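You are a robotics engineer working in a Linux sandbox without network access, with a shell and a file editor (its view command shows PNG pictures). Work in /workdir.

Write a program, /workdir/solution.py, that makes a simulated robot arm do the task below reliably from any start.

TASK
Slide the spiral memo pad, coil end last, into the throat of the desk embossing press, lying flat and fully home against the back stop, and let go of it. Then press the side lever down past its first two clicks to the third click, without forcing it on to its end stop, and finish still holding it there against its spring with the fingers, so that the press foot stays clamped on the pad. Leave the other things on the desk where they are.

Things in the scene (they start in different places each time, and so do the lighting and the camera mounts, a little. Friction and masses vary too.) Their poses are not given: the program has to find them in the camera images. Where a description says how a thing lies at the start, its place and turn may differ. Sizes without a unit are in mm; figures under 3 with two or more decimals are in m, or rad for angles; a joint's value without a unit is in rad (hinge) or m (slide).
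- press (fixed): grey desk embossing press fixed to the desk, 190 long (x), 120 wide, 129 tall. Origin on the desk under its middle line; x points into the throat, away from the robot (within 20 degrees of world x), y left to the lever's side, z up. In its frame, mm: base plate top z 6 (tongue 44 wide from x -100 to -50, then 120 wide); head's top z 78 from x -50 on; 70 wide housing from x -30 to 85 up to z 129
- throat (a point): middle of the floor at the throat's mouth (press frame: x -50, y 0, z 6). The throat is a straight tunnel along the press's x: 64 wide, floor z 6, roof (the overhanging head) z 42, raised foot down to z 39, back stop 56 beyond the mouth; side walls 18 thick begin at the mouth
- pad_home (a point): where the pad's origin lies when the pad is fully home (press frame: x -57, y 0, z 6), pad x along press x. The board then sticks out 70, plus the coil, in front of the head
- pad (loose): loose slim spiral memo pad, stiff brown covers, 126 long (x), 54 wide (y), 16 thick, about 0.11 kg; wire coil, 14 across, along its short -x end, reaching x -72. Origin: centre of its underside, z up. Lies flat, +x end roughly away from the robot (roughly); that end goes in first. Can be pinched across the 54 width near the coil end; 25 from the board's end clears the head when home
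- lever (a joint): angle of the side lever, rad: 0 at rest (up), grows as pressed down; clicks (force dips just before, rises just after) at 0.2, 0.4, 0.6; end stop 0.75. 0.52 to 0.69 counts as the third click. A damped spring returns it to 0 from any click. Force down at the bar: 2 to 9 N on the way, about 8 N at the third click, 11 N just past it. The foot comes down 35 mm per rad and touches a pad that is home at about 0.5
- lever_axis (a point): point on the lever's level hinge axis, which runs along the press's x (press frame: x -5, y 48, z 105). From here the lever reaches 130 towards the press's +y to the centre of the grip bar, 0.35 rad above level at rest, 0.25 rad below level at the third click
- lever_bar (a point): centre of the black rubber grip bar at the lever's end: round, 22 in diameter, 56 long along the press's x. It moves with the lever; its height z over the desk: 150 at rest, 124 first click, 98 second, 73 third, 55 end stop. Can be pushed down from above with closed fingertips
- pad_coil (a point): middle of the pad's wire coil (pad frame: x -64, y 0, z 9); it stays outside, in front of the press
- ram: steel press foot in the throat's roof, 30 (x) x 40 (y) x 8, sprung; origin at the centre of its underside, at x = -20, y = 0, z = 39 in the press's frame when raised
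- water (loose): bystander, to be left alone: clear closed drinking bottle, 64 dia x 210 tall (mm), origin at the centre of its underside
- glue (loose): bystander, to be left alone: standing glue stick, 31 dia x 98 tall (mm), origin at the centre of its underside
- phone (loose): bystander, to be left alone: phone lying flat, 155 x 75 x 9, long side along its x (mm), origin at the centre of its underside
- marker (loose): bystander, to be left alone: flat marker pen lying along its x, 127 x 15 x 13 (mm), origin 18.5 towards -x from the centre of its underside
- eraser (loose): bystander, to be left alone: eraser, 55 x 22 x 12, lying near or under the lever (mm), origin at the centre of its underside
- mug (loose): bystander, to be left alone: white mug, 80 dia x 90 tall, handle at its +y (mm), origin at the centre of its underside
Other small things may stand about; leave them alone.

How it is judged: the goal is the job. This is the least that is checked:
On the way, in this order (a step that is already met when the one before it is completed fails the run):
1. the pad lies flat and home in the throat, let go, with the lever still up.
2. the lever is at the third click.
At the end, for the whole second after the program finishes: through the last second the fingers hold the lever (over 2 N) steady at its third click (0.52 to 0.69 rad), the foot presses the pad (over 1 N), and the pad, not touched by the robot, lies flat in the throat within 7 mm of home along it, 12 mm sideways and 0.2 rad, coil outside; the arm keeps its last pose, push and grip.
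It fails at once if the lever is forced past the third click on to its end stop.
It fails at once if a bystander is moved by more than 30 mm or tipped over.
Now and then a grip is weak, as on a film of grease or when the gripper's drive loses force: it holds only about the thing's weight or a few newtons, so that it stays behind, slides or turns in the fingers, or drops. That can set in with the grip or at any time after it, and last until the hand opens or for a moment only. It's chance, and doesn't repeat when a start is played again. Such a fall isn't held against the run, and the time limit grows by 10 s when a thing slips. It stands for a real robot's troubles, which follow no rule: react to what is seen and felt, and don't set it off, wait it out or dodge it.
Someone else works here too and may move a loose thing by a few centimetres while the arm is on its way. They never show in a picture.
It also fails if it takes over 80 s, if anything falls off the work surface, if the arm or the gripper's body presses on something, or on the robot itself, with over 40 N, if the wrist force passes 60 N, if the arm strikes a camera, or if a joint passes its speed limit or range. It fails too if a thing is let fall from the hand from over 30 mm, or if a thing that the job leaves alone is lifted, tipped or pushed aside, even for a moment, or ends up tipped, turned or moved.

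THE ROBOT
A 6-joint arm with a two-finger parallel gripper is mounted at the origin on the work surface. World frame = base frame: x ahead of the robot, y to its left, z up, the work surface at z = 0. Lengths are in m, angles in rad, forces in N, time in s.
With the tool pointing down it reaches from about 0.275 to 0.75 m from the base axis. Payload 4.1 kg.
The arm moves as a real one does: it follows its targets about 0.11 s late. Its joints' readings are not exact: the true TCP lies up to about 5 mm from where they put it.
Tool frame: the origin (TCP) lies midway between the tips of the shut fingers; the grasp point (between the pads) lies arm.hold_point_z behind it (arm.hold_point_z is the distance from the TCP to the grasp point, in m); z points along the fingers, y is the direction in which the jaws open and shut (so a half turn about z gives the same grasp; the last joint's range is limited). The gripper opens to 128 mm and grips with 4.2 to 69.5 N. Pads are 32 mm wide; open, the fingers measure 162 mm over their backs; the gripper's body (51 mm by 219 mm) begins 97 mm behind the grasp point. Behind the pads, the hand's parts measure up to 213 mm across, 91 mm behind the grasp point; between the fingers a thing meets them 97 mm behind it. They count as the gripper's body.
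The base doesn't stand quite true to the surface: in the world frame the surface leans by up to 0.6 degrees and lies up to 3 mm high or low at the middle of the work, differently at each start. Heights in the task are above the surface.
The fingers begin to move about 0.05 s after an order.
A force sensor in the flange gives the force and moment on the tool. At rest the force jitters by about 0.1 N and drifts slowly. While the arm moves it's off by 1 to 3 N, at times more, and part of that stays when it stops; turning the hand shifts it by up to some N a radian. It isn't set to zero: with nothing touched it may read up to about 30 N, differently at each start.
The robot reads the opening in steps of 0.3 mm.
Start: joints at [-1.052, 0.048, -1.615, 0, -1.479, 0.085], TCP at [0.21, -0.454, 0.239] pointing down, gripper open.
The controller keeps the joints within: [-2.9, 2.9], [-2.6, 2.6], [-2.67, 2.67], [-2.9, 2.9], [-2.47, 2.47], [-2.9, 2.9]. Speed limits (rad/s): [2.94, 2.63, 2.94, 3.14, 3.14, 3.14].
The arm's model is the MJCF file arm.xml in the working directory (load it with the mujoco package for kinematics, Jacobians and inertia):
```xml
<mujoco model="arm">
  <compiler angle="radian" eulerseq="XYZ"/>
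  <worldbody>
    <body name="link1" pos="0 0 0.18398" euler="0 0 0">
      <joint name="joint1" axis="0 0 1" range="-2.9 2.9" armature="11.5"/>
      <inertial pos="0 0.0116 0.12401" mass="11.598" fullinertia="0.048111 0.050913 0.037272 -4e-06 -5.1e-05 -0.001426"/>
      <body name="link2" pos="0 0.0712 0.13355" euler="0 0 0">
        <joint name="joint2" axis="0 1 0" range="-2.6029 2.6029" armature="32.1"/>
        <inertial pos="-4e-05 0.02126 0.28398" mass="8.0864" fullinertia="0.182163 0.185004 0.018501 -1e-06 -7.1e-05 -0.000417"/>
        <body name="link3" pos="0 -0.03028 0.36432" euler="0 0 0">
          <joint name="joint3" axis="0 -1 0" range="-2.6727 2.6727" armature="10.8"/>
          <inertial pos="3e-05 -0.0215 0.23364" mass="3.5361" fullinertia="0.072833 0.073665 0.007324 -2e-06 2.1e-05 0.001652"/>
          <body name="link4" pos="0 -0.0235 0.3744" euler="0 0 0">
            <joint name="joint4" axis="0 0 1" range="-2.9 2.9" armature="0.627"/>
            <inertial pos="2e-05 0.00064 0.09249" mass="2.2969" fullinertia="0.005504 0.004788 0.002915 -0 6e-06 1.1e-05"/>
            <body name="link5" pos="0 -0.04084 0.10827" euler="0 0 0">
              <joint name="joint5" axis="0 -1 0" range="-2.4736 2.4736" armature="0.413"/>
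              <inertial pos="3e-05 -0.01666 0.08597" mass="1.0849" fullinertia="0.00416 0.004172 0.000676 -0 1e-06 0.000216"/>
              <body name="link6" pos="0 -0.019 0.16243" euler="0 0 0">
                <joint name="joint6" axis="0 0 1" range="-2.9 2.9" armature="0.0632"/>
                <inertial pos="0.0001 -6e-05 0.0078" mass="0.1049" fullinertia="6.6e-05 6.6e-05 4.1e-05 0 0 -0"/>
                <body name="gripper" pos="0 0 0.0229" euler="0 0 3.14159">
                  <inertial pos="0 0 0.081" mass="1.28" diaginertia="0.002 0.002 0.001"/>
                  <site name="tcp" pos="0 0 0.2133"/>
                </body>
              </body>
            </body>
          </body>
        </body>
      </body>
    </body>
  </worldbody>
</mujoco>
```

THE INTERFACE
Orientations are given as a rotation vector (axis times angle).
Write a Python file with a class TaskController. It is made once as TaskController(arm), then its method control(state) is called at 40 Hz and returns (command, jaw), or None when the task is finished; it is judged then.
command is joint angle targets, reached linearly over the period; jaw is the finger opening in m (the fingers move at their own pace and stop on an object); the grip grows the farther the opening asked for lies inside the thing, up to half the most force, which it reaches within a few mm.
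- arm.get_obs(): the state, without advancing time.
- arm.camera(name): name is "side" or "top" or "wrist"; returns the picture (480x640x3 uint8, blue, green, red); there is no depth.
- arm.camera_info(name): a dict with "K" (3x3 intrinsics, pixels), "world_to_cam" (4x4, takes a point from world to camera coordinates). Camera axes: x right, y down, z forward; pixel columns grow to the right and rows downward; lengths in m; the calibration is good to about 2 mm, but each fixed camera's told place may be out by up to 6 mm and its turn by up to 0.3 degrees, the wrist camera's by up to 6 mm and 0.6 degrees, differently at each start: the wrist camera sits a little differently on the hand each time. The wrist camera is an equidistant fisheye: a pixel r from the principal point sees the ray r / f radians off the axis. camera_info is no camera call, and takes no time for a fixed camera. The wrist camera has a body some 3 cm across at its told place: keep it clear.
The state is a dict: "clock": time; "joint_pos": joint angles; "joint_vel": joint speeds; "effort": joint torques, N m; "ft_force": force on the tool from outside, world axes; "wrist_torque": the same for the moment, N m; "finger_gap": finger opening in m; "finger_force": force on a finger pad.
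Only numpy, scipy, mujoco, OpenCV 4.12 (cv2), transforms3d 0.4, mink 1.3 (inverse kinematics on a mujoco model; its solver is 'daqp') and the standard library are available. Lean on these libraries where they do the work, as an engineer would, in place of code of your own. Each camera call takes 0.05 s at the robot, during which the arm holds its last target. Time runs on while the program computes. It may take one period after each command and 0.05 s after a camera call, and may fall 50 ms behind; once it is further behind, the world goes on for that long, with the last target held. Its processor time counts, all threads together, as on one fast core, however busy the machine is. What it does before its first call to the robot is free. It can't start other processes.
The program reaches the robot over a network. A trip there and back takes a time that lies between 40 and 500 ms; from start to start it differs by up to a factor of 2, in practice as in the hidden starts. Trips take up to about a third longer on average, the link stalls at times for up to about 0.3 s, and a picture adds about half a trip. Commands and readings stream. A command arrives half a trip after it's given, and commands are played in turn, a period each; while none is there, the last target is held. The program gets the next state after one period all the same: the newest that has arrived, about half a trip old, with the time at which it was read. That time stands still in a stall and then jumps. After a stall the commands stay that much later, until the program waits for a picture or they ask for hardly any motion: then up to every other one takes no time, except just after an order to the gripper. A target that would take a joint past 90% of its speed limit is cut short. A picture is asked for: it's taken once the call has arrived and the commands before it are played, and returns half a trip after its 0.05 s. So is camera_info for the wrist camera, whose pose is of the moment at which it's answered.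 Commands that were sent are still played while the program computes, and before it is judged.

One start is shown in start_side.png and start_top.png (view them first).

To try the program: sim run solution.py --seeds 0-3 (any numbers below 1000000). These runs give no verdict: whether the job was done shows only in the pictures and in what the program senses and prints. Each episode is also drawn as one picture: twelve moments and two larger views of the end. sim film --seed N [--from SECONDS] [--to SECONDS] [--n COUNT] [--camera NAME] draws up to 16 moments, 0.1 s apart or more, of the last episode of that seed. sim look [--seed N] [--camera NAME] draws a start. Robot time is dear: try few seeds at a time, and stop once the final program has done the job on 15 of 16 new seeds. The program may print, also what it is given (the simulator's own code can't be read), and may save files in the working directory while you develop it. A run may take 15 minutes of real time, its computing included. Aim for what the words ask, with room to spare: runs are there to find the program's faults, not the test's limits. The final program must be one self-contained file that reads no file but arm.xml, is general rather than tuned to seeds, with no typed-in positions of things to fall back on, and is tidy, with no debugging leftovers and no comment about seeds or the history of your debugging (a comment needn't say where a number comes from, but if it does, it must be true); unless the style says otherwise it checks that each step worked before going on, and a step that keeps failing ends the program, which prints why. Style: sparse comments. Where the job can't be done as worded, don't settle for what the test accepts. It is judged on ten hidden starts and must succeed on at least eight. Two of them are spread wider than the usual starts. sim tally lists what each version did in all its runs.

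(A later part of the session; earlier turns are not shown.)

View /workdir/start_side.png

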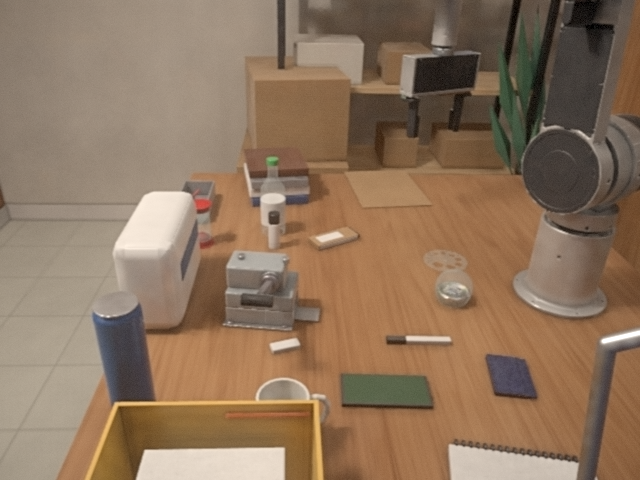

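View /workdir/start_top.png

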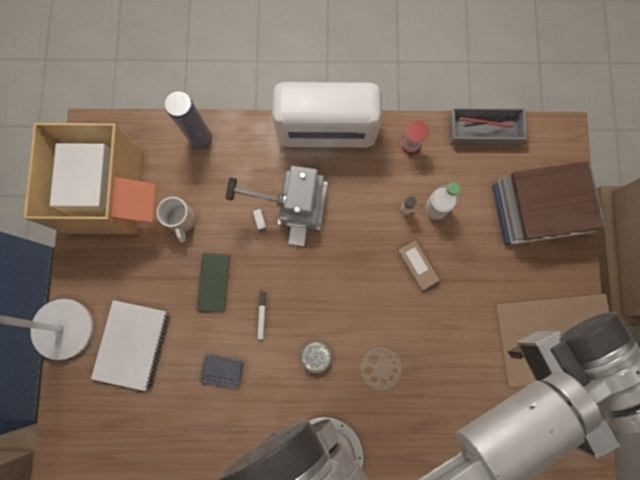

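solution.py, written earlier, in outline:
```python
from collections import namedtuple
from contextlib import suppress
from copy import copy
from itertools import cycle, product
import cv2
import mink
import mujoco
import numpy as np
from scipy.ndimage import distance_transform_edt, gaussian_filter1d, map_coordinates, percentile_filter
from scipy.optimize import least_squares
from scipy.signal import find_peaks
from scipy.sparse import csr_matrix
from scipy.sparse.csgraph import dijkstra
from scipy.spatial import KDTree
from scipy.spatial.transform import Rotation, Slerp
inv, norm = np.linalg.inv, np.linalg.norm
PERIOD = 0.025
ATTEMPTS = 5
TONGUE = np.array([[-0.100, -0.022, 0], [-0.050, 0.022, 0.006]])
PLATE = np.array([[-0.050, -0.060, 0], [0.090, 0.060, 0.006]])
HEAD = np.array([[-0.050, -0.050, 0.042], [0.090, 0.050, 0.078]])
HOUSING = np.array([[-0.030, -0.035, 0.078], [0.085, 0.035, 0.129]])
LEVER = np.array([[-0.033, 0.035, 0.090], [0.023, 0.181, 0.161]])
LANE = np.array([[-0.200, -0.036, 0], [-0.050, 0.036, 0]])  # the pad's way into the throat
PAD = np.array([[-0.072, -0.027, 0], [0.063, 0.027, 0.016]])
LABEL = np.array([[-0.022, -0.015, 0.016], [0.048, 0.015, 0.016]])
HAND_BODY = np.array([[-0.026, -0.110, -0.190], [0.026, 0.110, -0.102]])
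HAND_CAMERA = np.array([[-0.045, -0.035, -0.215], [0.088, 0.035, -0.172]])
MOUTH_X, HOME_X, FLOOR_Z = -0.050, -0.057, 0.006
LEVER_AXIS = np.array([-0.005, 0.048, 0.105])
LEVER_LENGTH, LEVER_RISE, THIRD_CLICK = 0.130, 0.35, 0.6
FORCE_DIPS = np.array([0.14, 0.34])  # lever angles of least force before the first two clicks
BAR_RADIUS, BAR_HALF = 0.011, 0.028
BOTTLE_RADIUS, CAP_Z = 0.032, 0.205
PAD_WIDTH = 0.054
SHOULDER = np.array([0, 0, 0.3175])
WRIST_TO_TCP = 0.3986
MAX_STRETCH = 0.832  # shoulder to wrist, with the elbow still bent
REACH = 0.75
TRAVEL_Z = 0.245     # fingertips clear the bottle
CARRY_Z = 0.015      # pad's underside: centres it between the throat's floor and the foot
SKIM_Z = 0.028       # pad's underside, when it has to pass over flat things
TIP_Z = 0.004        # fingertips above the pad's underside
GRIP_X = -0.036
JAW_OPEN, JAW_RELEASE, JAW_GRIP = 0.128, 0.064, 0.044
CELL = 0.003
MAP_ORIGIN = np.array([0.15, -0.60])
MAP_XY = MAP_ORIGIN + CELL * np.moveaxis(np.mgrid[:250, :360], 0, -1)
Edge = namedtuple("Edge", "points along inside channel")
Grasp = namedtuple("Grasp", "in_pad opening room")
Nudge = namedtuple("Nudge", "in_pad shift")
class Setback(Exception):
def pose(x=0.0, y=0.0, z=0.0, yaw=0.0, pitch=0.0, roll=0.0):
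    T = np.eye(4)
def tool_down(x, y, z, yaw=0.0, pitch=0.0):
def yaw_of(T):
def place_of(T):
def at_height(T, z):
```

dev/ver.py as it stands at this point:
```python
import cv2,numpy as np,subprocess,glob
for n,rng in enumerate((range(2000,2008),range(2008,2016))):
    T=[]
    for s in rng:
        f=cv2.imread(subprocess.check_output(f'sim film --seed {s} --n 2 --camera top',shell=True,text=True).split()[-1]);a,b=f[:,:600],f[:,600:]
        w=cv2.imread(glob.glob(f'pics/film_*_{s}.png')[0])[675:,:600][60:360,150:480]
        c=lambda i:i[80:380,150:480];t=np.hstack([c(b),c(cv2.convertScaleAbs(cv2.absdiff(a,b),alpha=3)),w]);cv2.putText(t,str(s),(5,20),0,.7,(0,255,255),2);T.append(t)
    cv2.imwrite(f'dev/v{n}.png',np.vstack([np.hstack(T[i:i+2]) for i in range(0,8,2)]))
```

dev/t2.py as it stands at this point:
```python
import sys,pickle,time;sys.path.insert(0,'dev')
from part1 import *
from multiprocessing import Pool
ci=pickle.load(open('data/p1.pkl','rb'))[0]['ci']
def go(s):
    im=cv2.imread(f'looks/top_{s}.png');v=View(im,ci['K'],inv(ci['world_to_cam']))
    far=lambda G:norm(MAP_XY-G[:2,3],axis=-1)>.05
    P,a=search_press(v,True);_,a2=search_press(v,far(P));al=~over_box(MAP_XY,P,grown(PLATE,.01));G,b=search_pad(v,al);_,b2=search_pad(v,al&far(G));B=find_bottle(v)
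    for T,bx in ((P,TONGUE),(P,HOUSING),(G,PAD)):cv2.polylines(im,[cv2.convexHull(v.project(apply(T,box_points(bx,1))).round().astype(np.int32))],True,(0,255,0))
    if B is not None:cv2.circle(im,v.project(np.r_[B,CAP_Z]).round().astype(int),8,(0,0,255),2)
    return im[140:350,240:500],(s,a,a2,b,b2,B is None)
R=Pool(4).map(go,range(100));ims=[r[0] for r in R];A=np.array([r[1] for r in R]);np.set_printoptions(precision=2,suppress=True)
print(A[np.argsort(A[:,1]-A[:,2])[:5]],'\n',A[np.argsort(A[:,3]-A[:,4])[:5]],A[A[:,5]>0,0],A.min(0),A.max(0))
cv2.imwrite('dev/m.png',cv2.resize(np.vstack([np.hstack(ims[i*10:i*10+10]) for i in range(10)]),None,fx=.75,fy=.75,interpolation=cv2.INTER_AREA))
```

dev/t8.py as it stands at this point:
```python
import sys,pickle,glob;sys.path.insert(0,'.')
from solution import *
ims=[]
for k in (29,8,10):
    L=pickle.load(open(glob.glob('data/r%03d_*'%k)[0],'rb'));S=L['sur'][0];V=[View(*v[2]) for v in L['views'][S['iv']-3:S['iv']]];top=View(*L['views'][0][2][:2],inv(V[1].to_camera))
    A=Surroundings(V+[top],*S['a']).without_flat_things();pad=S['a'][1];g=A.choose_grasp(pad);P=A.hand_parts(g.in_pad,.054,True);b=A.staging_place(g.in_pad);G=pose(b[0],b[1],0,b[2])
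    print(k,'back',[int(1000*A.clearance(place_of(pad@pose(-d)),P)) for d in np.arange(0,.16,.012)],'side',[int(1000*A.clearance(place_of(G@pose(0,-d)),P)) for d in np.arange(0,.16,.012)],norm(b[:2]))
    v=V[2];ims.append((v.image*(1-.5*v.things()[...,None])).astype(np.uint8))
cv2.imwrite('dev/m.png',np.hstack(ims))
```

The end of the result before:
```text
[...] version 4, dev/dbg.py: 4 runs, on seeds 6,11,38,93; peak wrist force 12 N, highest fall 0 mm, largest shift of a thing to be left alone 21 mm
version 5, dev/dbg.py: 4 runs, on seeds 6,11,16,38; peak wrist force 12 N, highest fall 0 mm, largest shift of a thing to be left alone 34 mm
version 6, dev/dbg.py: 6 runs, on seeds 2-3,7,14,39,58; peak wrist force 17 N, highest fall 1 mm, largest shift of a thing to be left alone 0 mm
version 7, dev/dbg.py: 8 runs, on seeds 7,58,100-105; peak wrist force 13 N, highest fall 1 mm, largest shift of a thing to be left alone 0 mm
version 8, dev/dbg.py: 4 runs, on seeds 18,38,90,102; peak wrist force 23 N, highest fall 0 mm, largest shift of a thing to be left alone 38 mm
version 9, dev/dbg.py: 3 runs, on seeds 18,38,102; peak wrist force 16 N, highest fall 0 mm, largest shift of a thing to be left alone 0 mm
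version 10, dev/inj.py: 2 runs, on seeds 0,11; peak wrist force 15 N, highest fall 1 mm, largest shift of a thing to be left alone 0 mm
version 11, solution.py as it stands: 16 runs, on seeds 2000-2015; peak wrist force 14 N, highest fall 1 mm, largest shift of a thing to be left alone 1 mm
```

```bash
cd /workdir; ls pics | grep -E "_(6|11|16|38|93|18|90|102)\.png"; cat > dev/al.py <<'E'
import cv2,numpy as np,glob,re
T=[]
fs=[f for f in glob.glob('pics/film_*') if re.search(r'_(6|11|16|38|93|18|90)\.png',f)]
for f in sorted(fs,key=lambda f:[int(x) for x in re.findall(r'\d+',f)]):
    s=re.findall(r'\d+',f)[1];a=cv2.imread(f'looks/top_{s}.png');e=cv2.resize(cv2.imread(f)[675:,600:],(640,480))
    S=cv2.SIFT_create();(k1,d1),(k2,d2)=S.detectAndCompute(e,None),S.detectAndCompute(a,None);m=cv2.BFMatcher(crossCheck=True).match(d1,d2)
    H,_=cv2.findHomography(np.float32([k1[x.queryIdx].pt for x in m]),np.float32([k2[x.trainIdx].pt for x in m]),cv2.RANSAC,1.)
    e=cv2.warpPerspective(e,H,(640,480));c=lambda i:i[130:390,200:500]
    t=np.hstack([c(a),c(e),c(cv2.convertScaleAbs(cv2.absdiff(a,e),alpha=3))]);cv2.putText(t,f[10:-4],(5,20),0,.7,(0,255,255),2);T.append(t)
if len(T)%2:T.append(T[0]*0)
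cv2.imwrite('dev/m.png',np.vstack([np.hstack(T[i:i+2]) for i in range(0,len(T),2)]))
E
python dev/al.py
```

View /workdir/dev/m.png

```text
film_12_11.png
film_12_16.png
film_12_38.png
film_12_6.png
film_26_102.png
film_30_102.png
film_30_18.png
film_30_38.png
film_30_90.png
film_33_102.png
film_33_18.png
film_33_38.png
film_35_11.png
film_8_11.png
film_8_38.png
film_8_6.png
film_8_93.png
part_0_16.png
part_2_38.png
part_3_38.png
```

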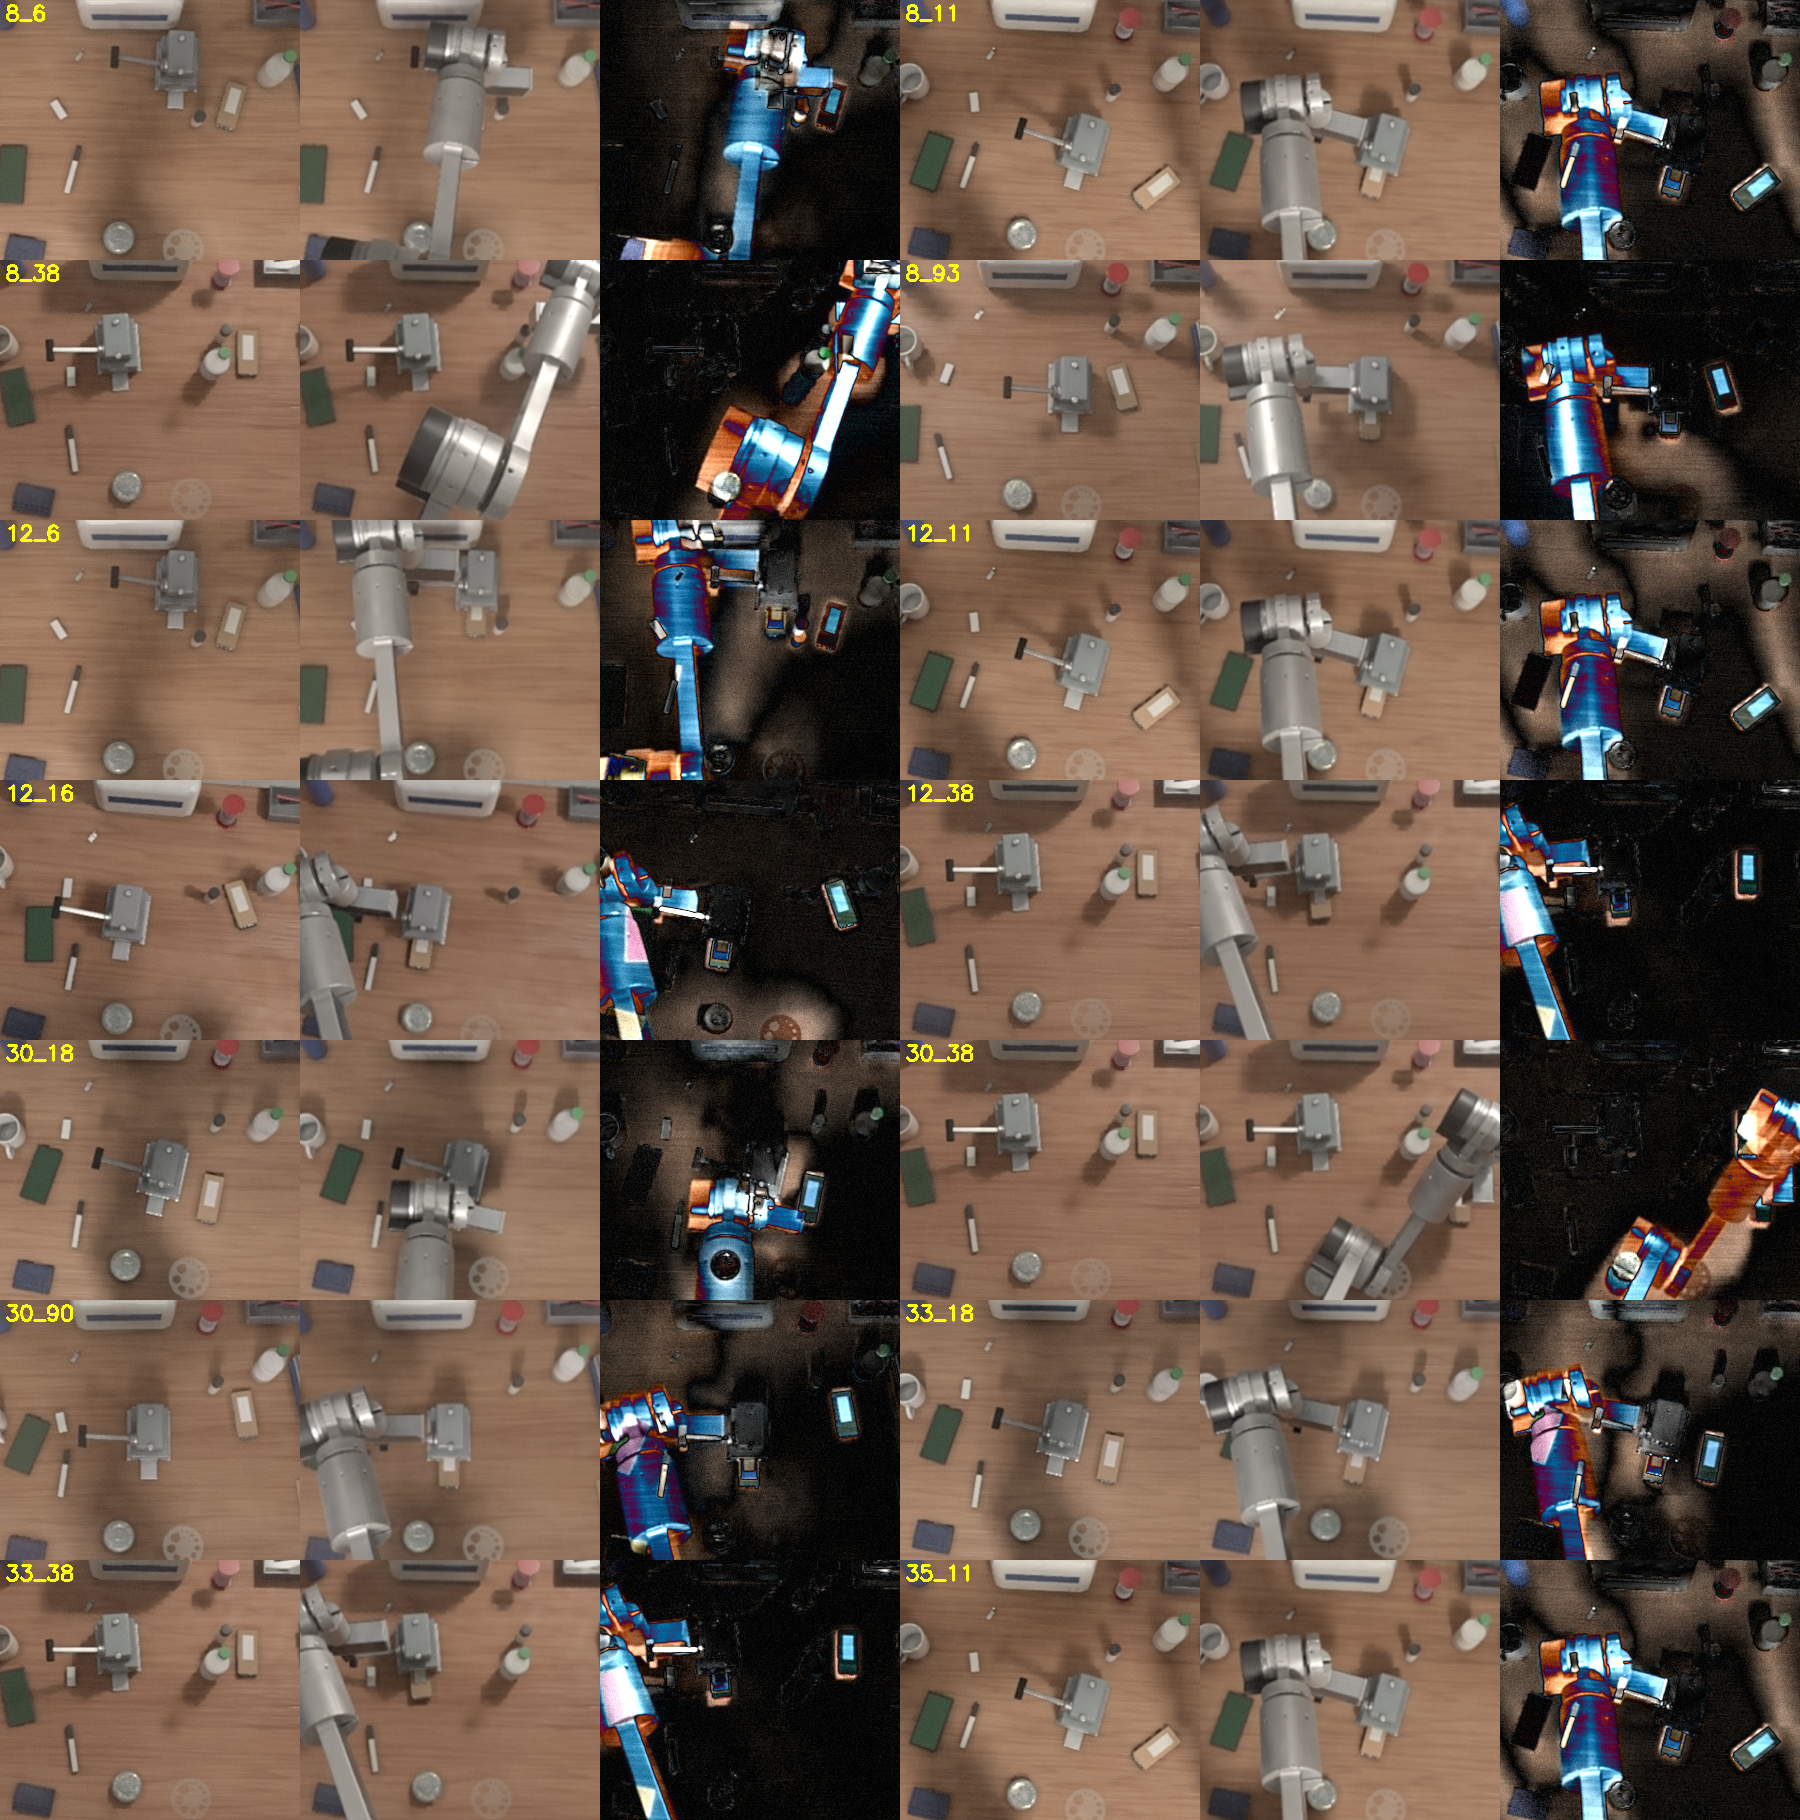

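```bash
cd /workdir; cat > dev/t9.py <<'E'
import sys,pickle,glob;sys.path.insert(0,'.')
from solution import *
rows=[]
for k in (7,9):
    L=pickle.load(open(glob.glob('data/r%03d_*'%k)[0],'rb'));P=L['press'];W=[(t,View(*a)) for t,n,a in L['views'] if n=='wrist']
    print([(round(t,1),((inv(P)@v.tool)[:3,3]*1000).round().tolist(),round(v.gap*1000)) for t,v in W])
    r=[]
    for i in ((1,2,9) if k==7 else (1,2,-1)):
        t,v=W[i];gx,gy=np.meshgrid(np.arange(0,-.2,-.0005),np.arange(.01,-.14,-.0005),indexing='ij')
        im=v.sample(v.image,v.project(apply(P,np.dstack([gx,gy,gx*0+.098]))))
        for j in range(0,400,40):cv2.line(im,(0,j),(300,j),(255,0,0));cv2.line(im,(j+20,0),(j+20,400),(255,0,0))
        cv2.putText(im,'%d %.1f'%(k,t),(5,390),0,.6,(0,255,255),2);r.append(im[:400,:300])
    r+=[cv2.resize(W[i][1].image,(533,400)) for i in ((7,8) if k==7 else (-3,-2))];rows.append(np.hstack(r))
cv2.imwrite('dev/m.png',np.vstack(rows))
E
python dev/t9.py
```

View /workdir/dev/m.png

```text
[(3.7, [-88.0, 62.0, 244.0], 128), (6.3, [-126.0, -1.0, 123.0], 128), (8.7, [-143.0, -141.0, 244.0], 128), (11.8, [-105.0, -149.0, 32.0], 85), (14.1, [-104.0, -149.0, 3.0], 54), (15.2, [-105.0, -149.0, 17.0], 54), (17.6, [-107.0, -149.0, 247.0], 54), (19.5, [-177.0, -0.0, 246.0], 54), (21.9, [-175.0, -0.0, 18.0], 54), (23.7, [-115.0, 0.0, 19.0], 54), (30.1, [-155.0, -0.0, 243.0], 128), (33.3, [-94.0, -0.0, 35.0], 72), (36.3, [-155.0, -0.0, 243.0], 128), (39.6, [-69.0, -0.0, 37.0], 100), (42.6, [-155.0, -1.0, 243.0], 128), (46.1, [-69.0, -0.0, 38.0], 100), (49.2, [-155.0, -0.0, 243.0], 128), (52.5, [-69.0, -0.0, 36.0], 100)]
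[(3.9, [-88.0, 62.0, 244.0], 128), (6.6, [-126.0, -1.0, 123.0], 128), (8.9, [-143.0, -141.0, 244.0], 128), (11.9, [-107.0, -149.0, 32.0], 64), (14.1, [-107.0, -148.0, 3.0], 54), (15.3, [-107.0, -148.0, 17.0], 54), (17.6, [-278.0, -128.0, 17.0], 54), (19.4, [-263.0, 29.0, 17.0], 54), (21.2, [-190.0, 9.0, 17.0], 54), (22.3, [-178.0, 0.0, 18.0], 54), (24.2, [-117.0, 0.0, 19.0], 54), (32.6, [-125.0, -0.0, 125.0], 64)]
```

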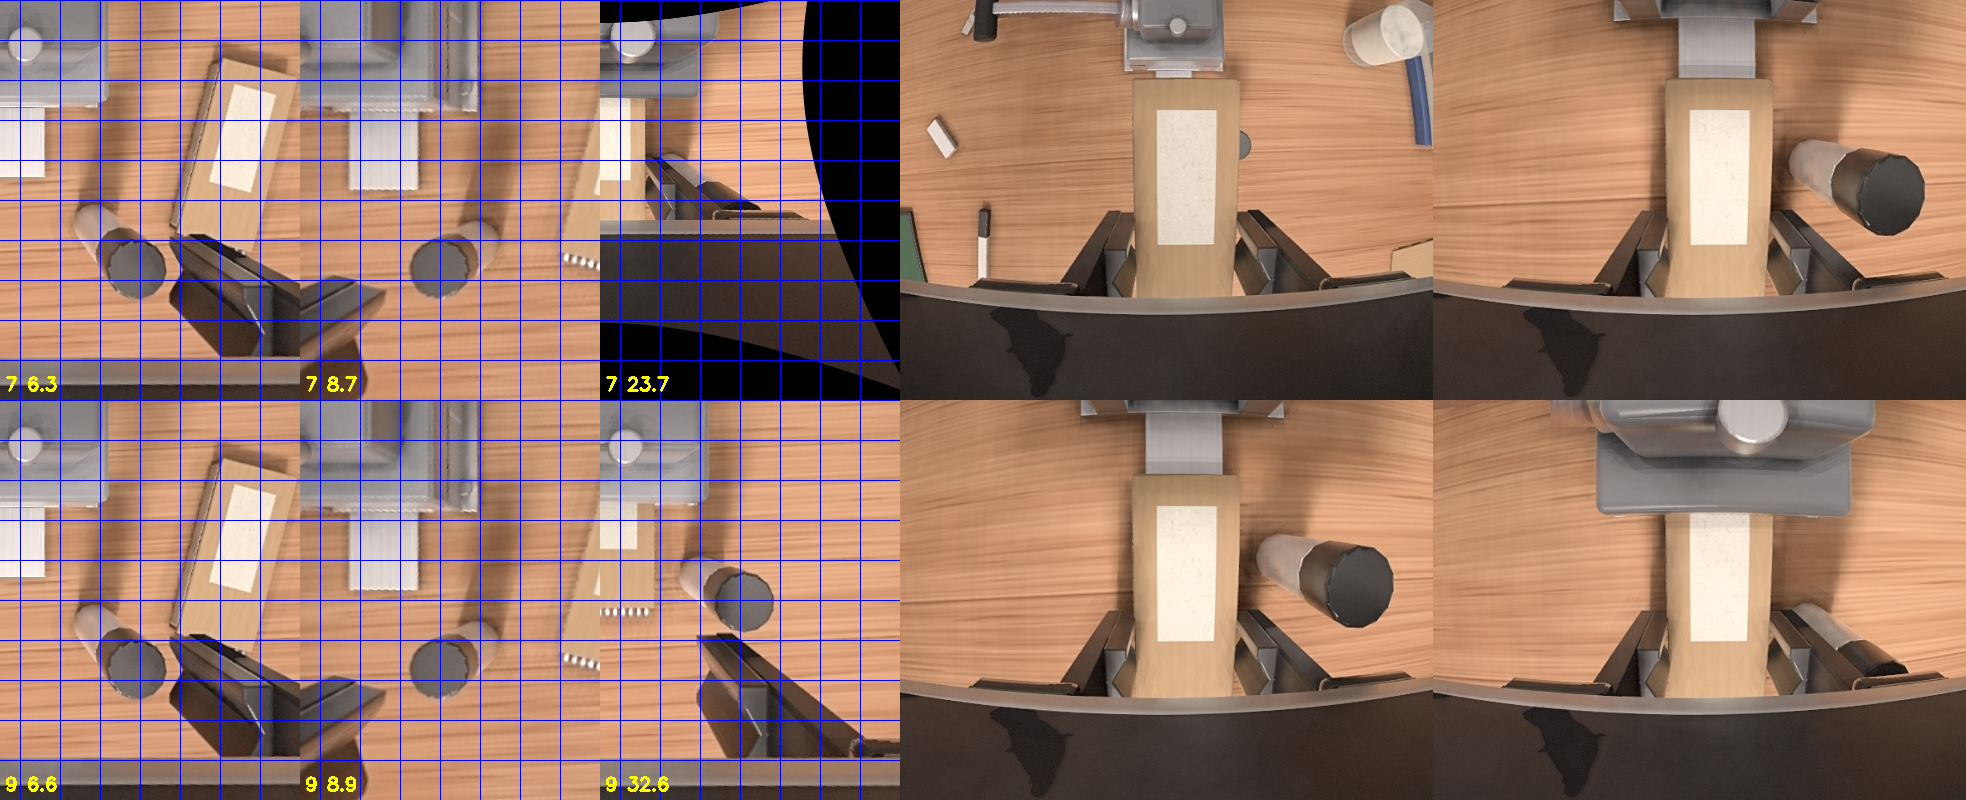

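```bash
cd /workdir; python - <<'E'
import cv2,numpy as np,subprocess
def film(a):return cv2.imread(subprocess.check_output('sim film '+a,shell=True,text=True).split()[-1])
T=[]
for s,a,b in ((2011,11,33),(2015,11,28),(2002,14,42),(2010,12,44),(2003,13,29),(2012,12,28)):
    f=film(f'--seed {s} --from {a} --to {b} --n 12 --camera wrist');f=cv2.resize(f,(1000,int(f.shape[0]*1000/f.shape[1])));cv2.putText(f,str(s),(5,40),0,.8,(0,255,255),2);T.append(f)
cv2.imwrite('dev/m.png',np.vstack([np.hstack(T[i:i+2]) for i in range(0,6,2)]))
def hp(i):
    g=np.log(i.astype(np.float32).mean(2)+5);return np.clip(128+300*(cv2.GaussianBlur(g,(0,0),.8)-cv2.GaussianBlur(g,(0,0),3)),0,255).astype(np.uint8)
for s in range(2000,2016):
    f=film(f'--seed {s} --n 2 --camera top');a,b=hp(f[:,:600]),hp(f[:,600:]);m=np.zeros_like(a);m[140:380,150:460]=1
    p=cv2.goodFeaturesToTrack(a,60,.05,8,mask=m);q,_,_=cv2.calcOpticalFlowPyrLK(a,b,p,None,winSize=(13,13),maxLevel=0);o=[]
    for u,v in zip(p[:,0],q[:,0]):
        c=cv2.matchTemplate(cv2.getRectSubPix(a,(13,13),tuple(map(float,u))),cv2.getRectSubPix(b,(13,13),tuple(map(float,v))),cv2.TM_CCOEFF_NORMED)[0,0]
        if c>.9 and np.linalg.norm(u-v)>.2:o.append((u.astype(int).tolist(),(v-u).astype(float).round(2).tolist(),round(float(c),2)))
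    print(s,o)
E
```

View /workdir/dev/m.png

```text
2000 [([305, 241], [2.53, 6.68], 0.95), ([307, 173], [-0.1, -0.19], 0.9), ([150, 316], [-0.0, 0.25], 0.98), ([305, 338], [0.04, -0.21], 1.0), ([363, 185], [-0.43, 0.02], 0.96)]
2001 [([306, 252], [0.96, 6.48], 0.91), ([320, 344], [0.26, 0.31], 0.9), ([166, 170], [0.3, 0.15], 0.99), ([297, 334], [-0.01, -0.6], 0.94), ([305, 334], [0.44, -1.03], 0.94), ([293, 223], [0.01, -0.35], 0.93), ([301, 361], [0.3, -0.05], 0.94)]
2002 [([154, 300], [-0.98, 3.81], 0.96), ([237, 266], [-0.11, -0.17], 1.0), ([230, 307], [0.21, 0.01], 0.96), ([231, 196], [-2.61, -3.02], 0.9), ([271, 230], [0.19, 0.08], 0.99), ([249, 226], [0.34, -0.11], 0.93), ([225, 341], [0.33, -0.37], 0.92), ([175, 145], [0.14, 0.43], 0.99), ([282, 238], [-0.04, -0.2], 0.98)]
2003 [([320, 259], [-0.12, -0.25], 0.99), ([181, 222], [-0.03, -0.27], 0.98), ([300, 351], [0.22, -0.02], 0.99), ([310, 350], [-0.14, 0.15], 0.98), ([169, 244], [-0.25, 0.31], 0.96)]
2004 [([223, 221], [3.06, 4.79], 0.91), ([278, 184], [0.01, -0.31], 0.97), ([266, 199], [0.05, -0.24], 0.95), ([266, 231], [-0.27, 0.05], 0.97), ([294, 324], [-0.08, -0.35], 0.97), ([248, 236], [0.1, -0.21], 0.99), ([282, 216], [0.06, -0.22], 0.98), ([304, 331], [-0.23, -0.5], 0.96)]
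2005 [([183, 242], [-0.02, 0.22], 0.96), ([316, 237], [0.75, 6.96], 0.94), ([162, 220], [-0.06, 0.4], 0.98), ([300, 225], [0.15, 0.34], 0.91), ([307, 207], [-0.18, -0.23], 0.93), ([265, 150], [-0.22, -0.09], 0.99)]
2006 [([271, 223], [-0.02, 0.22], 0.95), ([306, 324], [0.17, -0.25], 0.91), ([151, 286], [-0.37, 0.11], 0.96), ([285, 321], [0.13, -0.22], 0.99), ([282, 221], [-0.43, -0.06], 0.95), ([295, 341], [0.38, -0.03], 0.98), ([150, 304], [-0.11, 0.23], 1.0), ([297, 321], [0.16, -0.29], 0.99), ([304, 345], [-1.19, 0.71], 0.98), ([205, 232], [0.23, 0.0], 0.98)]
2007 [([184, 352], [-0.36, -0.13], 0.99), ([360, 336], [0.12, 0.17], 0.97), ([358, 352], [-0.21, 0.17], 0.94), ([299, 325], [-0.01, 0.3], 0.99), ([336, 247], [0.04, 0.25], 0.97), ([160, 230], [-0.29, 0.35], 0.92), ([188, 329], [-0.69, -0.08], 0.99), ([349, 354], [-0.34, 0.46], 0.92), ([450, 224], [-0.16, -0.16], 1.0), ([343, 331], [0.02, -0.22], 0.98), ([185, 344], [-0.68, -0.2], 0.97)]
2008 [([267, 284], [0.48, 6.69], 0.93), ([155, 322], [-0.01, -0.36], 0.95), ([193, 254], [0.18, 0.17], 0.97), ([303, 331], [0.12, 0.25], 0.99), ([274, 256], [0.36, -0.67], 0.95), ([284, 220], [-0.49, 0.83], 0.95)]
2009 [([252, 301], [-0.1, 0.21], 1.0), ([243, 330], [-0.23, 0.2], 1.0), ([231, 350], [0.05, -0.21], 0.99), ([249, 222], [-0.09, 0.34], 0.97), ([150, 362], [-0.08, 0.26], 1.0)]
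2010 [([377, 196], [-0.02, 0.21], 0.99), ([342, 185], [-0.0, 0.3], 0.99), ([172, 227], [-0.07, -0.24], 0.99), ([315, 339], [0.06, -0.36], 1.0), ([384, 201], [-0.19, 0.14], 0.99), ([308, 321], [-0.25, -0.09], 1.0), ([152, 357], [-0.25, 0.48], 0.98)]
2011 [([168, 210], [0.02, 0.26], 0.98), ([356, 197], [0.11, 0.35], 0.96), ([353, 229], [2.22, 5.65], 0.91), ([206, 231], [-0.73, 0.06], 0.95), ([234, 274], [-0.11, -0.85], 0.99), ([419, 140], [0.09, 0.25], 0.94), ([433, 233], [-0.13, -0.19], 0.98), ([157, 199], [-0.17, -0.38], 0.98), ([180, 190], [0.28, 0.35], 0.95), ([452, 186], [0.01, -0.82], 0.98), ([182, 229], [0.31, 0.32], 0.95), ([177, 280], [0.25, -0.43], 0.95), ([425, 199], [-0.84, 0.04], 0.92), ([202, 267], [-0.89, 0.1], 0.92), ([177, 266], [0.65, -0.04], 0.92)]
2012 [([252, 159], [0.17, 0.22], 0.96), ([372, 255], [-0.29, 0.15], 0.96), ([317, 340], [-0.11, 0.32], 0.98), ([234, 375], [0.28, -0.02], 0.99), ([237, 355], [0.23, 0.03], 1.0)]
2013 [([274, 347], [-0.27, -0.38], 0.99), ([299, 204], [0.0, 0.23], 0.91)]
2014 [([274, 190], [0.03, 0.4], 0.97), ([232, 212], [0.09, 0.18], 0.97), ([311, 203], [0.07, 0.34], 0.95)]
2015 [([162, 293], [-0.36, 0.21], 0.95), ([155, 334], [-0.2, 0.89], 0.95), ([154, 193], [-0.05, 0.28], 0.99), ([196, 355], [-0.02, 0.23], 0.98), ([201, 332], [-0.09, -0.19], 0.99), ([160, 309], [-0.12, -0.55], 0.96), ([157, 326], [0.21, -0.27], 0.95), ([376, 142], [0.31, 0.07], 0.97), ([289, 318], [-0.09, -0.18], 0.95), ([163, 301], [-0.4, 0.41], 0.96), ([205, 278], [0.29, -0.47], 0.97), ([414, 176], [-0.43, 0.01], 0.93), ([394, 141], [-0.55, 0.24], 0.97), ([233, 338], [-0.06, -0.21], 0.98), ([380, 150], [0.04, -0.3], 0.99), ([421, 183], [-0.82, -0.21], 0.94)]
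```

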